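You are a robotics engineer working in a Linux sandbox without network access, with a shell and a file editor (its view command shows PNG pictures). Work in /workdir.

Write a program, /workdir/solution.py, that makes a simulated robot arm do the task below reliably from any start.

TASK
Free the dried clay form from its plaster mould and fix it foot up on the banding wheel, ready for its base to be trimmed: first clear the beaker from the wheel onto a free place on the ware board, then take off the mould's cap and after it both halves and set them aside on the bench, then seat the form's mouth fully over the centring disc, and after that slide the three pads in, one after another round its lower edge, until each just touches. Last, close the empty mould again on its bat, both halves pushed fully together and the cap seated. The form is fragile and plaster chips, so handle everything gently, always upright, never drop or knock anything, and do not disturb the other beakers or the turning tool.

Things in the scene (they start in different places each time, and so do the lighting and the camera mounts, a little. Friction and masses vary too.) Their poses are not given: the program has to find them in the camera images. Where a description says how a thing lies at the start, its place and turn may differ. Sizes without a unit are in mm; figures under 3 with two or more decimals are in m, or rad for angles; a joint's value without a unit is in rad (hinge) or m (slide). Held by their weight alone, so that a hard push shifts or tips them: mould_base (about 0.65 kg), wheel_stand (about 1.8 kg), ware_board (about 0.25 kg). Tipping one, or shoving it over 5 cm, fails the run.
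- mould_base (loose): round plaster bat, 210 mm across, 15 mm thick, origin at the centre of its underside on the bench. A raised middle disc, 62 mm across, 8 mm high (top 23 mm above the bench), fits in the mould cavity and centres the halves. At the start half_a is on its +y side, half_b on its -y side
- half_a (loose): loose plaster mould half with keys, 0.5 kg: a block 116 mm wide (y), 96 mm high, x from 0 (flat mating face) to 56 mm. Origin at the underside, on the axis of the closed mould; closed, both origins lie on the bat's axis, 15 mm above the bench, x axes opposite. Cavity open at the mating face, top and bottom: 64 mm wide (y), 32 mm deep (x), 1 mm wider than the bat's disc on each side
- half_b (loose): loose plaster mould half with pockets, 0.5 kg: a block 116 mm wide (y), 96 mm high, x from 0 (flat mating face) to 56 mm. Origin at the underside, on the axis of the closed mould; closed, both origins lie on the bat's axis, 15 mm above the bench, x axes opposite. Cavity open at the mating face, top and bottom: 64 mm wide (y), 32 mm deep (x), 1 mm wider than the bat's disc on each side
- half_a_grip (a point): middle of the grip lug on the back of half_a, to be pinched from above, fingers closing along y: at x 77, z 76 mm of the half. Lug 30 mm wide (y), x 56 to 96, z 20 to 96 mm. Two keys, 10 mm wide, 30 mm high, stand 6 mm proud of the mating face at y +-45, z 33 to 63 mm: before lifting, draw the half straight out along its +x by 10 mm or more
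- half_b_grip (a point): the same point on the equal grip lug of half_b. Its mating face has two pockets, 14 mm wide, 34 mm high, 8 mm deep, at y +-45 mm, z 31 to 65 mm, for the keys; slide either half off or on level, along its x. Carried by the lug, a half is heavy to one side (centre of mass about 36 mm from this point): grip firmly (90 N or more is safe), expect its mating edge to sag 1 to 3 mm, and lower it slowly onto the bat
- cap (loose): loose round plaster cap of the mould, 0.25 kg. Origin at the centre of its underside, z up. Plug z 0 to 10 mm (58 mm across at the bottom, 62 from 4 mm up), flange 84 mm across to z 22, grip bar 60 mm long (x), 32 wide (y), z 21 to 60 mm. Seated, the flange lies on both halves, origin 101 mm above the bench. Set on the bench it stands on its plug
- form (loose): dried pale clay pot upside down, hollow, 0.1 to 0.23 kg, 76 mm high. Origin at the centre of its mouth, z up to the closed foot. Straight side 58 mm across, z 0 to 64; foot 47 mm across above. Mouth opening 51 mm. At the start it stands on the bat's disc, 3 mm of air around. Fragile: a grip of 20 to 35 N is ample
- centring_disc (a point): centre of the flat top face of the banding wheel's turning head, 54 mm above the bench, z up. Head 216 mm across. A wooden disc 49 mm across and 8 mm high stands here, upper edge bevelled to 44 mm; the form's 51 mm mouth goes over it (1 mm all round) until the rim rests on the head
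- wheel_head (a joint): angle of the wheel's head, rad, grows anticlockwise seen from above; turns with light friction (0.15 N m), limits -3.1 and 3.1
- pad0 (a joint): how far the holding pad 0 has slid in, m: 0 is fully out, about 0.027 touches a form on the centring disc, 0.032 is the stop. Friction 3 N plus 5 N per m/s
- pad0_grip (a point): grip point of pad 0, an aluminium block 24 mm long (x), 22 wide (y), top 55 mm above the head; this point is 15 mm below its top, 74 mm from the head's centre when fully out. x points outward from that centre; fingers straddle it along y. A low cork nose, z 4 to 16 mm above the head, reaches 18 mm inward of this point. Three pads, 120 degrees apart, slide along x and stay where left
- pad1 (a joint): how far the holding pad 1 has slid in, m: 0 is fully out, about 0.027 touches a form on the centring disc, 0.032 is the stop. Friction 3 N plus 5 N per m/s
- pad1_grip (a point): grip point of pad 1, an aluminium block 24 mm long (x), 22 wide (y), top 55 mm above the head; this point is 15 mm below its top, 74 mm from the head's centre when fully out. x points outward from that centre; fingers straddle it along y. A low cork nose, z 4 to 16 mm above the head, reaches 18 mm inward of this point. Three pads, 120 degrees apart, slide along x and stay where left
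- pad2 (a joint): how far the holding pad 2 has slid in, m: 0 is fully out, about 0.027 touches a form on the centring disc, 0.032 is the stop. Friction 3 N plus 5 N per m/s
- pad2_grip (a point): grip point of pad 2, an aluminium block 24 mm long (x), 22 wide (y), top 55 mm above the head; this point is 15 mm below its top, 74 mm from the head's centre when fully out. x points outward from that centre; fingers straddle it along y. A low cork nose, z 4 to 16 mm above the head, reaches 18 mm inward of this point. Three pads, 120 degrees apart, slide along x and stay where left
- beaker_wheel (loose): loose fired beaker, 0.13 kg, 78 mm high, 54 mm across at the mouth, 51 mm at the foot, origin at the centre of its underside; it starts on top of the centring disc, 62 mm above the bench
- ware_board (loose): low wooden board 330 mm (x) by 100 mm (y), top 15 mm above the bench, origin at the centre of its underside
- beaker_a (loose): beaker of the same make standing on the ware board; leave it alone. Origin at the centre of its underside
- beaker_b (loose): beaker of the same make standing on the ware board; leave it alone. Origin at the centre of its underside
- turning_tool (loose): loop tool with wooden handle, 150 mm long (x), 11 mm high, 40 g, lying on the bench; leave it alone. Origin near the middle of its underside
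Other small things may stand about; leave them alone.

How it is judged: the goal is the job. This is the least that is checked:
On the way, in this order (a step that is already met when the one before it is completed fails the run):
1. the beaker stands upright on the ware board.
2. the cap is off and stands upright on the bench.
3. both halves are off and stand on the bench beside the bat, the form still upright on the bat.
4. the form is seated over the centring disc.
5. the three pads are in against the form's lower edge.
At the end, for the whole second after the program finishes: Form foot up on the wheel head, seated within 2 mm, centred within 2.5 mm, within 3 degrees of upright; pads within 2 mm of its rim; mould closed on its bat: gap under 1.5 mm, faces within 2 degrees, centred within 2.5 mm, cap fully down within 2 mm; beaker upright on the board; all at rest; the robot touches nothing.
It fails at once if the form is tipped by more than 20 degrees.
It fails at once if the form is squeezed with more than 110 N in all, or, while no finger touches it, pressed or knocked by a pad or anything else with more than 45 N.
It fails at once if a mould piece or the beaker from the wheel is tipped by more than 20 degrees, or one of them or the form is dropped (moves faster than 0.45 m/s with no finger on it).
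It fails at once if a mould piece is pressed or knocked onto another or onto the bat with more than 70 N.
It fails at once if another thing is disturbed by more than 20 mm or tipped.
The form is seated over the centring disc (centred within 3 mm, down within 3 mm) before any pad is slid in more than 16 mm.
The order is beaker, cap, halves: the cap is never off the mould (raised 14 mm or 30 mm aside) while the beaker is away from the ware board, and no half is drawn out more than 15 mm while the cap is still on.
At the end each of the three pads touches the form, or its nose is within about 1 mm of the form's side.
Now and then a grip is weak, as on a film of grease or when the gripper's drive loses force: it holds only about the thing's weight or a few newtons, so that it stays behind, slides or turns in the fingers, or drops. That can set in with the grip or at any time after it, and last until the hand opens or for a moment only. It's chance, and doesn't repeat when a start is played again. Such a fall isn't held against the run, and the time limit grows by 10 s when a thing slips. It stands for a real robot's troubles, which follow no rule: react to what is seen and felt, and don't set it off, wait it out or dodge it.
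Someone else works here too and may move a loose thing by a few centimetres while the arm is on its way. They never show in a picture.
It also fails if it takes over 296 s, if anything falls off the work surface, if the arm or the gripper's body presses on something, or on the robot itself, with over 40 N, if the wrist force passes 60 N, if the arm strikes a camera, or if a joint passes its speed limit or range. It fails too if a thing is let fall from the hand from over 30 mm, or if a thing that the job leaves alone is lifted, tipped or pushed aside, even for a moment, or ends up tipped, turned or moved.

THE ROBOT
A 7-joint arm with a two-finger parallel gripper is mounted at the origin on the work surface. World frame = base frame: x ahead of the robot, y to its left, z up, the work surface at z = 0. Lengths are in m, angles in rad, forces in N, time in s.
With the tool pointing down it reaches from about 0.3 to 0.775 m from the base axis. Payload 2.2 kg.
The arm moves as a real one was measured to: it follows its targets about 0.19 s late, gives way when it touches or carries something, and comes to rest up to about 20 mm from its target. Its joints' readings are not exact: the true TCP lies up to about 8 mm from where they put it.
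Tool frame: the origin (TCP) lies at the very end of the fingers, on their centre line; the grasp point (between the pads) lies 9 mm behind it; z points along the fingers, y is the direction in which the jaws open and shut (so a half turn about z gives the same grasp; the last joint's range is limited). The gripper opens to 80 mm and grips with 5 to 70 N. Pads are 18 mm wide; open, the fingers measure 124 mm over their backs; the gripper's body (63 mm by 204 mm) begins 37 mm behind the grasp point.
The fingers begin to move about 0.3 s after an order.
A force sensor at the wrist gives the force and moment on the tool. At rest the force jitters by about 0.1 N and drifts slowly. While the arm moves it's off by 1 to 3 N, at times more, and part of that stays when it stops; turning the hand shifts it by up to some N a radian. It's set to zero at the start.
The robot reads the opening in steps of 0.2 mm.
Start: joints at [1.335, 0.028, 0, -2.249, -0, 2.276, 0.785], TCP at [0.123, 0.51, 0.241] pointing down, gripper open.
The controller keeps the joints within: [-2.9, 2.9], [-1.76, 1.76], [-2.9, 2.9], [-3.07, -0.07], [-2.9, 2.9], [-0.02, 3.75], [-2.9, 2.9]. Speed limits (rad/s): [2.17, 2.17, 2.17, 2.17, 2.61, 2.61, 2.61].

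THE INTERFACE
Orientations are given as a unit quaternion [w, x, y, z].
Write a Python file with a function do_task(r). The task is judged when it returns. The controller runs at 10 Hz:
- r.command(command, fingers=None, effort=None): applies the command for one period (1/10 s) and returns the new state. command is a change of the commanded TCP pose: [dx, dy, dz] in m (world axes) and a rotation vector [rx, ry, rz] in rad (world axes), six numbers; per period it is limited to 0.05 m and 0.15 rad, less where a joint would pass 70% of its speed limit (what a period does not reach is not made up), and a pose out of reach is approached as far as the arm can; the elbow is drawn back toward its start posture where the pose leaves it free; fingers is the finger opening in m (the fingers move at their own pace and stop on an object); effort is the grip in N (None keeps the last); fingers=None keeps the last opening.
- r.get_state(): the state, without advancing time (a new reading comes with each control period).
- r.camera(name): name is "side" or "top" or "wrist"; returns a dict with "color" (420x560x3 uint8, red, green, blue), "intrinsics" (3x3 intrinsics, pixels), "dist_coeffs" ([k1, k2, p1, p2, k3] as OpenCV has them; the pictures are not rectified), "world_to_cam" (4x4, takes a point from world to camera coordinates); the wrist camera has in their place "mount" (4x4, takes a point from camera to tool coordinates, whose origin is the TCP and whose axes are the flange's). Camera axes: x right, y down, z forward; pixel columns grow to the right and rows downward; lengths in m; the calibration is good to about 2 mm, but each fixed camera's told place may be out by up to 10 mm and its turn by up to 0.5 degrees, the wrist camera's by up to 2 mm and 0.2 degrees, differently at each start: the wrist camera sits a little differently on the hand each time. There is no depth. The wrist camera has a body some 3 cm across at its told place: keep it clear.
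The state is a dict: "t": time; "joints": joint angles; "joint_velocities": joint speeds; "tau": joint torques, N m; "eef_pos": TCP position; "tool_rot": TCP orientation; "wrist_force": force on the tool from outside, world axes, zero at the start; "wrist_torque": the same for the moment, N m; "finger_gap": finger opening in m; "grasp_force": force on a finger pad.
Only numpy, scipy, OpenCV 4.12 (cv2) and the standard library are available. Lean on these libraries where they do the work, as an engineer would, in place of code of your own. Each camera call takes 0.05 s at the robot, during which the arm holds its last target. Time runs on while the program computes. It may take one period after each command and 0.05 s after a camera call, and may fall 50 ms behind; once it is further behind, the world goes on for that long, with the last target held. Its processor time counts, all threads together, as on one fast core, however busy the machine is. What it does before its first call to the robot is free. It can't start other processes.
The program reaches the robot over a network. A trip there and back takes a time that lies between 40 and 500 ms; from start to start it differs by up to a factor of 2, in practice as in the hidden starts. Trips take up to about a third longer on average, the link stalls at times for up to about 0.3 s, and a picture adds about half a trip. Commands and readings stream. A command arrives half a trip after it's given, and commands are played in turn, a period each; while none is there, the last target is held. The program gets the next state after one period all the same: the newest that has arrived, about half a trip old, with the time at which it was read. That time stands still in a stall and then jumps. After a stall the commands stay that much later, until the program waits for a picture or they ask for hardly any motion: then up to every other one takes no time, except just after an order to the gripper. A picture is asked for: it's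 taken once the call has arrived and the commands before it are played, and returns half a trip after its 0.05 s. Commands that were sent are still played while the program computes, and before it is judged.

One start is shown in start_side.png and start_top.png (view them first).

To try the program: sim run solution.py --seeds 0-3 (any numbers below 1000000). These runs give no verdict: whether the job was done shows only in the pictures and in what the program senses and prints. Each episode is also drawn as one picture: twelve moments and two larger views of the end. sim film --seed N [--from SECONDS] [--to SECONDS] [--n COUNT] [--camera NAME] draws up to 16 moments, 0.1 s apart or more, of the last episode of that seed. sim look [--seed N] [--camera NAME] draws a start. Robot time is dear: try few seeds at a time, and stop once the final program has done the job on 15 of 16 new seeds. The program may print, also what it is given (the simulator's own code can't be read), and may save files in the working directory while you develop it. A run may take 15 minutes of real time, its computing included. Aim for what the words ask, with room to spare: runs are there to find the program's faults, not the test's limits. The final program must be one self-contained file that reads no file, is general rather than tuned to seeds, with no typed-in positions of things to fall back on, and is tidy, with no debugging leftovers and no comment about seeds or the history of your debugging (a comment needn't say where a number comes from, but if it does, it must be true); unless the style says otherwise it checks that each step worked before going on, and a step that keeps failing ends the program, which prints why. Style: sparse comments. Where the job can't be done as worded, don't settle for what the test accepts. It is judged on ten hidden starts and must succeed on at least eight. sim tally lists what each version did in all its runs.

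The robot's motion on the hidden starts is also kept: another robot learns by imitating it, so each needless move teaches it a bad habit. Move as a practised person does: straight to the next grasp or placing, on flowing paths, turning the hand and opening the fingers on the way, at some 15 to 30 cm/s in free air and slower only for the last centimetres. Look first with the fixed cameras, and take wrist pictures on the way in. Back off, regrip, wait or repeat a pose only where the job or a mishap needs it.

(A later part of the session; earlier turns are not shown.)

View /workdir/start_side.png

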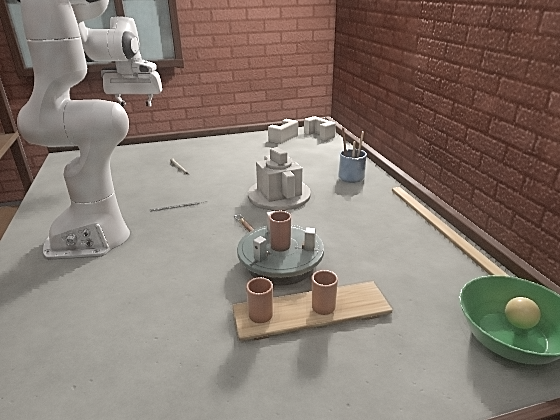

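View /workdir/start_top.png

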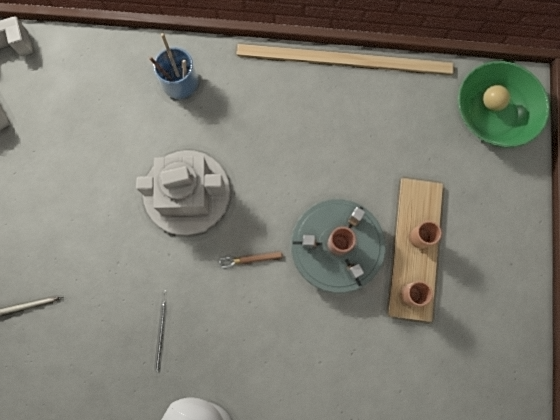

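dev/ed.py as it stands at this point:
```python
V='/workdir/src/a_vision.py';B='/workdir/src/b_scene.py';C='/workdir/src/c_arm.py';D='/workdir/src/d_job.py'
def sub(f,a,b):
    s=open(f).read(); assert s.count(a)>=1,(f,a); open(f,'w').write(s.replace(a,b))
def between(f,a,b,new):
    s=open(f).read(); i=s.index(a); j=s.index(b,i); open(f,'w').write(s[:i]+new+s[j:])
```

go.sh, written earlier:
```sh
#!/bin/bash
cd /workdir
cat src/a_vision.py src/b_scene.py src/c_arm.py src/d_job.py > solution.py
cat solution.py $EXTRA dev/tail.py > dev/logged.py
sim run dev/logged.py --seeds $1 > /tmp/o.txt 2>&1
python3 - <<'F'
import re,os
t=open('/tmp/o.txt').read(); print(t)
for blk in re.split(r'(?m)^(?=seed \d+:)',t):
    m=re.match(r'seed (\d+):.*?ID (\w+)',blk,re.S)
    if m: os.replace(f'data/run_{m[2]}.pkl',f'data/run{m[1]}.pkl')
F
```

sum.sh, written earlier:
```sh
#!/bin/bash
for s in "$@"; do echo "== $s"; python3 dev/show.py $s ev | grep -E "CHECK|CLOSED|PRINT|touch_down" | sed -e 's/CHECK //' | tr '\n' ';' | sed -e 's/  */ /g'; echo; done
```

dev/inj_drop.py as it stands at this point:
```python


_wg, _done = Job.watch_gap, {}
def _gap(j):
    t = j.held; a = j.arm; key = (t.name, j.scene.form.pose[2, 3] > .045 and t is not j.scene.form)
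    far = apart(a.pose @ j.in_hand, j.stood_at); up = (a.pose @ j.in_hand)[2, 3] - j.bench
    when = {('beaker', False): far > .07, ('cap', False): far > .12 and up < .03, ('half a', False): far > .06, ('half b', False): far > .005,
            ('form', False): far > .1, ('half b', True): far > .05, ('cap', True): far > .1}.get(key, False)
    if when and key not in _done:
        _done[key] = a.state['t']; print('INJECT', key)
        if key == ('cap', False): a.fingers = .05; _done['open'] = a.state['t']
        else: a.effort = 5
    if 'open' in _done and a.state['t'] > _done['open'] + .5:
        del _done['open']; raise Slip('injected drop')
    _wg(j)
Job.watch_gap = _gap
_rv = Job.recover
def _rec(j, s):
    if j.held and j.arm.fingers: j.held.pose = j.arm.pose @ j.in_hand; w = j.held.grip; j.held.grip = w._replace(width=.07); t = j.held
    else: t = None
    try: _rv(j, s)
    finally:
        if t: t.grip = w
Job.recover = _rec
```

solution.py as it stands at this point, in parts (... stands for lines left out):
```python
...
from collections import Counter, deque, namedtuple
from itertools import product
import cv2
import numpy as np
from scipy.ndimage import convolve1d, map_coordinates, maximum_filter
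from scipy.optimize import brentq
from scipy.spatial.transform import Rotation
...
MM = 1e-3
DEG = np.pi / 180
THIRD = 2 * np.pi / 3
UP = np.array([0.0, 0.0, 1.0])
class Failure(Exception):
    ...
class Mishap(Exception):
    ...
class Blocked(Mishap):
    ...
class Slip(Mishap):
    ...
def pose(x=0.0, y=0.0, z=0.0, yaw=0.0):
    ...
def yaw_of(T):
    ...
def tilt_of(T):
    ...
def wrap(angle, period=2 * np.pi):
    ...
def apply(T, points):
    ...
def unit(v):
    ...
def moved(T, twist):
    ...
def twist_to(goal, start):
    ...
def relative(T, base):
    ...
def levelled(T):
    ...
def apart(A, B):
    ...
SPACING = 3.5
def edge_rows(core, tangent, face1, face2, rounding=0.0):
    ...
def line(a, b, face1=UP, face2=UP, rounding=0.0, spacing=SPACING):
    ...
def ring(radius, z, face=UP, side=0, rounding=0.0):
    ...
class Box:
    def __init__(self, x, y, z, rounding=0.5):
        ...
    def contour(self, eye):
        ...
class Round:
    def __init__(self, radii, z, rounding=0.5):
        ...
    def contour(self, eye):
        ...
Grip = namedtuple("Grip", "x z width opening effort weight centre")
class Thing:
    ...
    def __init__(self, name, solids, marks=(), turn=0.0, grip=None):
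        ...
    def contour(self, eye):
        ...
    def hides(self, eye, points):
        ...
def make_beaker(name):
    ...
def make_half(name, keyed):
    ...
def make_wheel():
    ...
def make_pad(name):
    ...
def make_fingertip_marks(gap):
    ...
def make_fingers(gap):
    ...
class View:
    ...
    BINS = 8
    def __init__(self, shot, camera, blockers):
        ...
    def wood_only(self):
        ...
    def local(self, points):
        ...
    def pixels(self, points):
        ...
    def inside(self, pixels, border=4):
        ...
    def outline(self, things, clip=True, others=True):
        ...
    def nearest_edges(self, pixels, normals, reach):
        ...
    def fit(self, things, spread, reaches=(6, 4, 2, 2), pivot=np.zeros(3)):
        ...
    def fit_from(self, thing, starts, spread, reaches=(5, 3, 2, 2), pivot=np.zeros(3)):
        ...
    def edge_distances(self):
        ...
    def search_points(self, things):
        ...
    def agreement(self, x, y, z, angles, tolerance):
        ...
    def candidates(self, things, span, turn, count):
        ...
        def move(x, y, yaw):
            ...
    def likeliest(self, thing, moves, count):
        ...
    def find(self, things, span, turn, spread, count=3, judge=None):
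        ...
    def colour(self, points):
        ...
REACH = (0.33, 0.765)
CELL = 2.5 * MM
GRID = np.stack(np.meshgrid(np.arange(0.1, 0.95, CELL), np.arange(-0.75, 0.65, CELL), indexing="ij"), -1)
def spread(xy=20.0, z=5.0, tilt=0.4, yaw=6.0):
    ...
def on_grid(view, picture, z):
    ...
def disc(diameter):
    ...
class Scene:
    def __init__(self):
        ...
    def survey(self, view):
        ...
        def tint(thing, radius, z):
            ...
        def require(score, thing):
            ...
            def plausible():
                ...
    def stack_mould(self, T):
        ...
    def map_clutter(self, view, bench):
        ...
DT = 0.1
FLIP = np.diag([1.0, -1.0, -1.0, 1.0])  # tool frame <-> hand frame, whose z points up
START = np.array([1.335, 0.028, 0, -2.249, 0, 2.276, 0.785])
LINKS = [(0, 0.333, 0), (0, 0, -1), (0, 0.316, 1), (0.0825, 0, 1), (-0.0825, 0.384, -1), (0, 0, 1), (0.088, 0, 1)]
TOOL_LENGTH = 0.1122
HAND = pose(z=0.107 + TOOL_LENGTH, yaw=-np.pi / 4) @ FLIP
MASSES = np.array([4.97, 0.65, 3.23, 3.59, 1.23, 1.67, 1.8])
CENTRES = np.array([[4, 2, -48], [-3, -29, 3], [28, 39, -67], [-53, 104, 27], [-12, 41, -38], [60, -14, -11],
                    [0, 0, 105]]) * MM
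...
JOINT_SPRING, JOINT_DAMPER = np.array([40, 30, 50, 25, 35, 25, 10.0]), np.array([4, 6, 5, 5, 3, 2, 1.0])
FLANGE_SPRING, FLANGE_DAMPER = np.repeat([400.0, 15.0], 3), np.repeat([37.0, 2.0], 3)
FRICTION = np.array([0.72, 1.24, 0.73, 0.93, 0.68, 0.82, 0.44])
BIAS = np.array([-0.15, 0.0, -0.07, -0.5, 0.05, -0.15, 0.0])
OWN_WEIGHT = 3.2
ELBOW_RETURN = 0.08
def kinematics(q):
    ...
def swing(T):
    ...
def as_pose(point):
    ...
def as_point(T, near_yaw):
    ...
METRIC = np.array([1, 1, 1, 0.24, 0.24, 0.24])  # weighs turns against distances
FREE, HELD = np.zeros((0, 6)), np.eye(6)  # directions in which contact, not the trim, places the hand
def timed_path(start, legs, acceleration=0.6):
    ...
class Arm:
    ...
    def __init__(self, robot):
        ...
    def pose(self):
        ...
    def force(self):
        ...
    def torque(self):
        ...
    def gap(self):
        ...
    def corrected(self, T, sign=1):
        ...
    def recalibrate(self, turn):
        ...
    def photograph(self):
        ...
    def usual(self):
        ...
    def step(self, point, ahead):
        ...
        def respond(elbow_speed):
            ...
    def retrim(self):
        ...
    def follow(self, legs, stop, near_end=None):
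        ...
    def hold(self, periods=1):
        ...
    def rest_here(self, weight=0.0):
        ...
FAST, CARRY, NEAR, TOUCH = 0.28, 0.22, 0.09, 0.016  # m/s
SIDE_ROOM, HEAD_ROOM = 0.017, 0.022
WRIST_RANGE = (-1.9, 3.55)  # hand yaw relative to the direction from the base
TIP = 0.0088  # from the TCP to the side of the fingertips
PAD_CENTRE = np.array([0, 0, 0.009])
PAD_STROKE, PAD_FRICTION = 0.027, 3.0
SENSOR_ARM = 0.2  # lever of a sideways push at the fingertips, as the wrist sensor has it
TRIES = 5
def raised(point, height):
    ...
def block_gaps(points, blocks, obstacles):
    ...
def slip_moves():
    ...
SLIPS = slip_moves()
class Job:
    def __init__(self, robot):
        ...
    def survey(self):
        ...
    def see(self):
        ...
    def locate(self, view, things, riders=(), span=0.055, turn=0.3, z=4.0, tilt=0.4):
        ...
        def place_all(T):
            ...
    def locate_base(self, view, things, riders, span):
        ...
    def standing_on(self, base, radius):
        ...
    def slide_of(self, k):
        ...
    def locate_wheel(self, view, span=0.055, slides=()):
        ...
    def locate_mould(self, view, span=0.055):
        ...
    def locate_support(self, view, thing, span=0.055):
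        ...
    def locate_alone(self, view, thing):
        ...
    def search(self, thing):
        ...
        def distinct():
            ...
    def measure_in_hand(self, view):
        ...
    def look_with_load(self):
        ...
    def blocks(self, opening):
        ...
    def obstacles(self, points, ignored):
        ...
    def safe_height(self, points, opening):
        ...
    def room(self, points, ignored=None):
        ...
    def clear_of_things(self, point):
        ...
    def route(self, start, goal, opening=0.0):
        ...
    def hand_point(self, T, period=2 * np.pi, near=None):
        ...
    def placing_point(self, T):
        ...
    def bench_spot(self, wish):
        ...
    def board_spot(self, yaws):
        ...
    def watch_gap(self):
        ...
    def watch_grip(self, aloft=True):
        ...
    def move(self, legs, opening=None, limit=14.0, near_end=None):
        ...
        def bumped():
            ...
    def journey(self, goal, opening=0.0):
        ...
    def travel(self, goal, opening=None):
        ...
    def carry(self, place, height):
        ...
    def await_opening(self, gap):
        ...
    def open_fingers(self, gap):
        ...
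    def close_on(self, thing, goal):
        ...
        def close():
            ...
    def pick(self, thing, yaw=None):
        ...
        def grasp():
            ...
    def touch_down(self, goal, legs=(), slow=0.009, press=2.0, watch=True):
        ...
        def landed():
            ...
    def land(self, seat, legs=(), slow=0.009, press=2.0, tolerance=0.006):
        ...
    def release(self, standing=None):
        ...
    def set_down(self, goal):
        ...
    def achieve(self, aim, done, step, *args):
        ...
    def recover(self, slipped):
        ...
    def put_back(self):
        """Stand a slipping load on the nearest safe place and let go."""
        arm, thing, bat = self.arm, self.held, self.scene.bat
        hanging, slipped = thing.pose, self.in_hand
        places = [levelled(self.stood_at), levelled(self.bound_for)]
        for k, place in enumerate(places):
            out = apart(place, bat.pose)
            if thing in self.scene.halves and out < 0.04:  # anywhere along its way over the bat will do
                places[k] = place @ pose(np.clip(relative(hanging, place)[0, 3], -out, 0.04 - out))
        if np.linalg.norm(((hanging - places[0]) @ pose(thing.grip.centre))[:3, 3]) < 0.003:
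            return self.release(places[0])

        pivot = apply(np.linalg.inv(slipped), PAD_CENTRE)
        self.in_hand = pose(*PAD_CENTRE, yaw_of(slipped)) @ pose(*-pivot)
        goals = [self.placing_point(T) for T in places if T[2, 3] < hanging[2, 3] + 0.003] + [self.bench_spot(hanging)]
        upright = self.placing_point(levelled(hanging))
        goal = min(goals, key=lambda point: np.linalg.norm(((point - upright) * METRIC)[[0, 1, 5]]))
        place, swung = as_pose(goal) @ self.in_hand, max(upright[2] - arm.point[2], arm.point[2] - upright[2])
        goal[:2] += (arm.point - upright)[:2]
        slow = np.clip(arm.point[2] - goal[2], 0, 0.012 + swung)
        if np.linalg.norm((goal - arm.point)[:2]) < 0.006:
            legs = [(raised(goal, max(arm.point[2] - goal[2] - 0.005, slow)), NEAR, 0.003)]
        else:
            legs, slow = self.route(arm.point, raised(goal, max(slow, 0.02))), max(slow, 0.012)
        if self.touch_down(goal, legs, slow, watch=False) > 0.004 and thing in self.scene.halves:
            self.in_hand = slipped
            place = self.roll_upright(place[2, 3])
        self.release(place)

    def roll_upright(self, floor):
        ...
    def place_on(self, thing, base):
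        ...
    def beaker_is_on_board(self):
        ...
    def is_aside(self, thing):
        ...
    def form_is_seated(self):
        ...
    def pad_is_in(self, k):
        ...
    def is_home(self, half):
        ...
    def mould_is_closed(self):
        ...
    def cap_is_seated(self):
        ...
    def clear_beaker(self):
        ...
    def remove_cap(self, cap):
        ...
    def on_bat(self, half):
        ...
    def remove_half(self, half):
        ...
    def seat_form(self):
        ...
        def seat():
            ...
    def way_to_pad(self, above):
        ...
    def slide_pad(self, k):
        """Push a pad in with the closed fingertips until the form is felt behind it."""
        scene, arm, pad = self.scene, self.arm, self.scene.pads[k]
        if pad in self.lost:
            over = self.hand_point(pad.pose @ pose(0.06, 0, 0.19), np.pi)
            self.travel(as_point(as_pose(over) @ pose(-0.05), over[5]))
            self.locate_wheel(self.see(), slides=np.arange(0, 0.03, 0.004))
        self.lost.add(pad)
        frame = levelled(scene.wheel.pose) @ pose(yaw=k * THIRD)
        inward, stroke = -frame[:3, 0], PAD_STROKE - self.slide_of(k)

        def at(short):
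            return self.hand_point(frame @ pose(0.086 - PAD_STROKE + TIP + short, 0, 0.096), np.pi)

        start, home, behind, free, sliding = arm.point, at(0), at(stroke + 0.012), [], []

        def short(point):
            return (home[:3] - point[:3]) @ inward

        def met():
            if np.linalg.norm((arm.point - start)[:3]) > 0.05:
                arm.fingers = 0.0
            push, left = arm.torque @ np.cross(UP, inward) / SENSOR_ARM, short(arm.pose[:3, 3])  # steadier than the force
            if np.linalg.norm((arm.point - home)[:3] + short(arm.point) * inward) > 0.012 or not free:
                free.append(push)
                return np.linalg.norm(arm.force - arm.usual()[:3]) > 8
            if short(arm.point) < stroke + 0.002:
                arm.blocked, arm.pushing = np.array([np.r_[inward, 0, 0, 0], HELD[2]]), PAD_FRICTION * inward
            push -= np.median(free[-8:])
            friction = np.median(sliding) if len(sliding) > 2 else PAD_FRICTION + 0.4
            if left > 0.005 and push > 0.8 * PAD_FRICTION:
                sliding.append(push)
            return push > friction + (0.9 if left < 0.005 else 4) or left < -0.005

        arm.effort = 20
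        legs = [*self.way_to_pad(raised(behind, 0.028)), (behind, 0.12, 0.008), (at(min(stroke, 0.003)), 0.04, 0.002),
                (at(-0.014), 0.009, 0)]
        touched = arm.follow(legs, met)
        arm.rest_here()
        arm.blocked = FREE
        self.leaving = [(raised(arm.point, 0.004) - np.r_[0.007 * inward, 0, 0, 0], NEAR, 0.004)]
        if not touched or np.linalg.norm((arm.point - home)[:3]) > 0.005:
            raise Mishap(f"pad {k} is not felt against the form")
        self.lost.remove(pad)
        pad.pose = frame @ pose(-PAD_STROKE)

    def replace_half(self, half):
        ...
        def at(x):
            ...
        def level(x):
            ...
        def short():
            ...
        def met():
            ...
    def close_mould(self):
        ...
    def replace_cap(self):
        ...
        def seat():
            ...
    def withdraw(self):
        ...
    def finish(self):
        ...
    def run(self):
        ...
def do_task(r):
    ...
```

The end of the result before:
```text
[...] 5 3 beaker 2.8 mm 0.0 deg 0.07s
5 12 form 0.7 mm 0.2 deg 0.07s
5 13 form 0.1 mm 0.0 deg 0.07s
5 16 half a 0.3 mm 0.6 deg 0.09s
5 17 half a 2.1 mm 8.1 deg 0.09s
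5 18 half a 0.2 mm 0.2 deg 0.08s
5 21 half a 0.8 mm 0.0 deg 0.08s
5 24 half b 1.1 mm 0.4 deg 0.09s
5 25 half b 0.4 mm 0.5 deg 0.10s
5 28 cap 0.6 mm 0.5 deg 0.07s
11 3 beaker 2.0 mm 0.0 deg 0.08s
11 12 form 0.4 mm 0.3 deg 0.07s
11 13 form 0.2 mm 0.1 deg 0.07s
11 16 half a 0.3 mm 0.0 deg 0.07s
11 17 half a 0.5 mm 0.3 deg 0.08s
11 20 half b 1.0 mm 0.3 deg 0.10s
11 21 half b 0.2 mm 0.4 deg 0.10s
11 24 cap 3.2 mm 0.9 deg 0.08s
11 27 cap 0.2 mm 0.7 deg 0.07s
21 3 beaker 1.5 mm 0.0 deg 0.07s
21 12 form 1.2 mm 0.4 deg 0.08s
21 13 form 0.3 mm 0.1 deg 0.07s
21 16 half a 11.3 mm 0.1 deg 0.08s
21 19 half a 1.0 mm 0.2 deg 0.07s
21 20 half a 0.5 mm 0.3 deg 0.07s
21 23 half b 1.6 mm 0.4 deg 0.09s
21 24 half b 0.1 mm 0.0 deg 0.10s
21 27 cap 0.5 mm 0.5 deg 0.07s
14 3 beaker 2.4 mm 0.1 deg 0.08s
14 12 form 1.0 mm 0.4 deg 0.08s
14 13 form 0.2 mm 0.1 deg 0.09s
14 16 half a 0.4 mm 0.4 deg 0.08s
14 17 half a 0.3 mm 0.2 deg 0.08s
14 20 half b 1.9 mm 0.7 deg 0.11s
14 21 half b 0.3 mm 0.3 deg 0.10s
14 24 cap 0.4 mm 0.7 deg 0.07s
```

```bash
cd /workdir && python3 - <<'E'
import sys; sys.path.insert(0,'dev')
from ed import *
sub(D,"max(upright[2] - arm.point[2], arm.point[2] - upright[2])","abs(arm.point[2] - upright[2])")
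sub(D,"if not touched or np.linalg.norm((arm.point - home)[:3]) > 0.005:","if not touched or abs(short(arm.point)) > 0.005 or np.linalg.norm((arm.point - home)[:3]) > 0.008:")
s=open('dev/inj_drop.py').read()
s=s.replace("('cap', False): far > .12 and up < .03, ","")
s=s[:s.index('_rv = Job')]
open('dev/inj_drop.py','w').write(s)
open('dev/inj_move.py','a').write('''_sl, _n2 = Job.slide_pad, []
def _slide(j, k):
    _n2.append(k); p = j.scene.pads[k]; b = p.pose
    _sl(j, k)
    if len(_n2) in (1, 4):
        p.pose = b; j.lost.add(p); raise Mishap('INJECT pad doubt')
Job.slide_pad = _slide
''')
E
EXTRA=dev/inj_move.py dev/go.sh 7 | grep -v drawn; EXTRA=dev/inj_drop.py dev/go.sh 8 | grep -v drawn; dev/sum.sh 7 8
```

```text
seed 7: ran (60.6 s, 2.83 s of it while the program computed)
  peaks (forces smoothed over 0.04 s; joint_speed as a share of its limit): {'wrist_N': 17.63, 'joint_speed': 0.49}
  printed:
    0.0 INJECT shift wheel [-0.035 -0.003]
    8.3 INJECT shift ware board [ 0.033 -0.011]
    13.6 INJECT shift bat [0.022 0.028]
    38.9 INJECT shift bat [ 0.033 -0.011]
    44.4 INJECT shift wheel [-0.013  0.032]
    52.6 pad 1 is not felt against the form
    57.5 pad 1 is not felt against the form
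    58.3 the hand has met something on its way
    59.0 the hand has met something on its way
    59.1 the hand has met something on its way
    59.1 Stopped: after 5 tries it is still not so that pad 1 touches the form (the hand has met something on its way)
    job time 59.1
    ID 02ff15
1 run

seed 8: ran (52.8 s, 4.62 s of it while the program computed)
  peaks (forces smoothed over 0.04 s; joint_speed as a share of its limit): {'wrist_N': 10.89, 'joint_speed': 0.37}
  printed:
    8.3 INJECT ('beaker', np.False_)
    8.8 the grip on the beaker has gone weak
    26.1 INJECT ('half a', np.False_)
    26.7 the grip on the half a has gone weak
    36.2 INJECT ('half b', np.False_)
    36.7 the grip on the half b has gone weak
    47.0 the half b is not seen where it should be
    48.6 the half b is nowhere to be seen standing upright
    49.6 the half b is nowhere to be seen standing upright
    50.6 the half b is nowhere to be seen standing upright
    50.6 Stopped: after 5 tries it is still not so that half b stands on the bench (the half b is nowhere to be seen standing upright)
    job time 50.6
    ID 4ed7ab
1 run

== 7
0.0 is_aside beaker [-461.1 -13.7 62. ] tilt 0.0;0.0 PRINT INJECT shift wheel [-0.035 -0.003];8.3 PRINT INJECT shift ware board [ 0.033 -0.011];12.7 touch_down -> 4.3 mm;13.6 beaker_is_on_board beaker [125.5 7.5 19.8] tilt 0.4;13.6 is_aside cap [ -0.7 2.1 101. ] tilt 0.0;13.6 PRINT INJECT shift bat [0.022 0.028];23.8 touch_down -> -2.1 mm;24.4 is_aside cap [106.4 147. -0.7] tilt 0.2;24.4 is_aside half a [ 0.6 0.3 15. ] tilt 0.0;30.6 touch_down -> 0.6 mm;31.3 is_aside half a [138.1 -0.7 2. ] tilt 0.2;31.3 is_aside half b [-0.7 -0. 15. ] tilt 0.4;38.3 touch_down -> 0.6 mm;38.9 is_aside half b [-214.8 -34.7 0.7] tilt 0.5;38.9 is_aside form [ 0.6 0.1 23. ] tilt 0.2;38.9 PRINT INJECT shift bat [ 0.033 -0.011];44.4 PRINT INJECT shift wheel [-0.013 0.032];51.7 touch_down -> 1.7 mm;52.3 form_is_seated form [ 0.1 0.2 55.6] tilt 0.4;52.6 pad 1 from 3.8: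 short -67.8 lat 0.4 z 2.8;52.6 PRINT pad 1 is not felt against the form;57.5 pad 1 from 3.8: short -5.4 lat -0.5 z -1.3;57.5 PRINT pad 1 is not felt against the form;58.3 pad 1 from 3.7: short 2.5 lat -1.5 z -0.6;58.3 PRINT the hand has met something on its way;59.0 pad 1 from 3.7: short 19.3 lat -6.2 z 0.1;59.0 PRINT the hand has met something on its way;59.1 pad 1 from 3.7: short 14.6 lat -4.4 z 3.6;59.1 PRINT the hand has met something on its way;59.1 PRINT Stopped: after 5 tries it is still not so that pad 1 touches the form (the hand has met something on its way);
== 8
8.3 PRINT INJECT ('beaker', np.False_);8.8 PRINT the grip on the beaker has gone weak;11.3 touch_down -> 1.8 mm;12.1 beaker_is_on_board beaker [ 9.8 0. 16. ] tilt 0.3;12.1 beaker_is_on_board beaker [ 9.8 0. 16. ] tilt 0.3;20.4 touch_down -> -2.5 mm;21.1 is_aside cap [114.2 146.6 -1.1] tilt 0.2;26.1 PRINT INJECT ('half a', np.False_);26.7 PRINT the grip on the half a has gone weak;27.6 touch_down -> 18.9 mm;31.3 is_aside half a [160.5 -7.2 0.6] tilt 0.4;31.3 is_aside half a [160.5 -7.2 0.6] tilt 0.4;36.2 PRINT INJECT ('half b', np.False_);36.7 PRINT the grip on the half b has gone weak;38.8 touch_down -> 16.9 mm;45.4 is_aside half b [-115.1 -13. 19.4] tilt 0.3;47.0 PRINT the half b is not seen where it should be;47.0 is_aside half b [1000. 1000. 1000.] tilt 0.3;48.6 PRINT the half b is nowhere to be seen standing upright;48.6 is_aside half b [1000. 1000. 1000.] tilt 0.3;49.6 PRINT the half b is nowhere to be seen standing upright;49.6 is_aside half b [1000. 1000. 1000.] tilt 0.3;50.6 PRINT the half b is nowhere to be seen standing upright;50.6 PRINT Stopped: after 5 tries it is still not so that half b stands on the bench (the half b is nowhere to be seen standing upright);
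```

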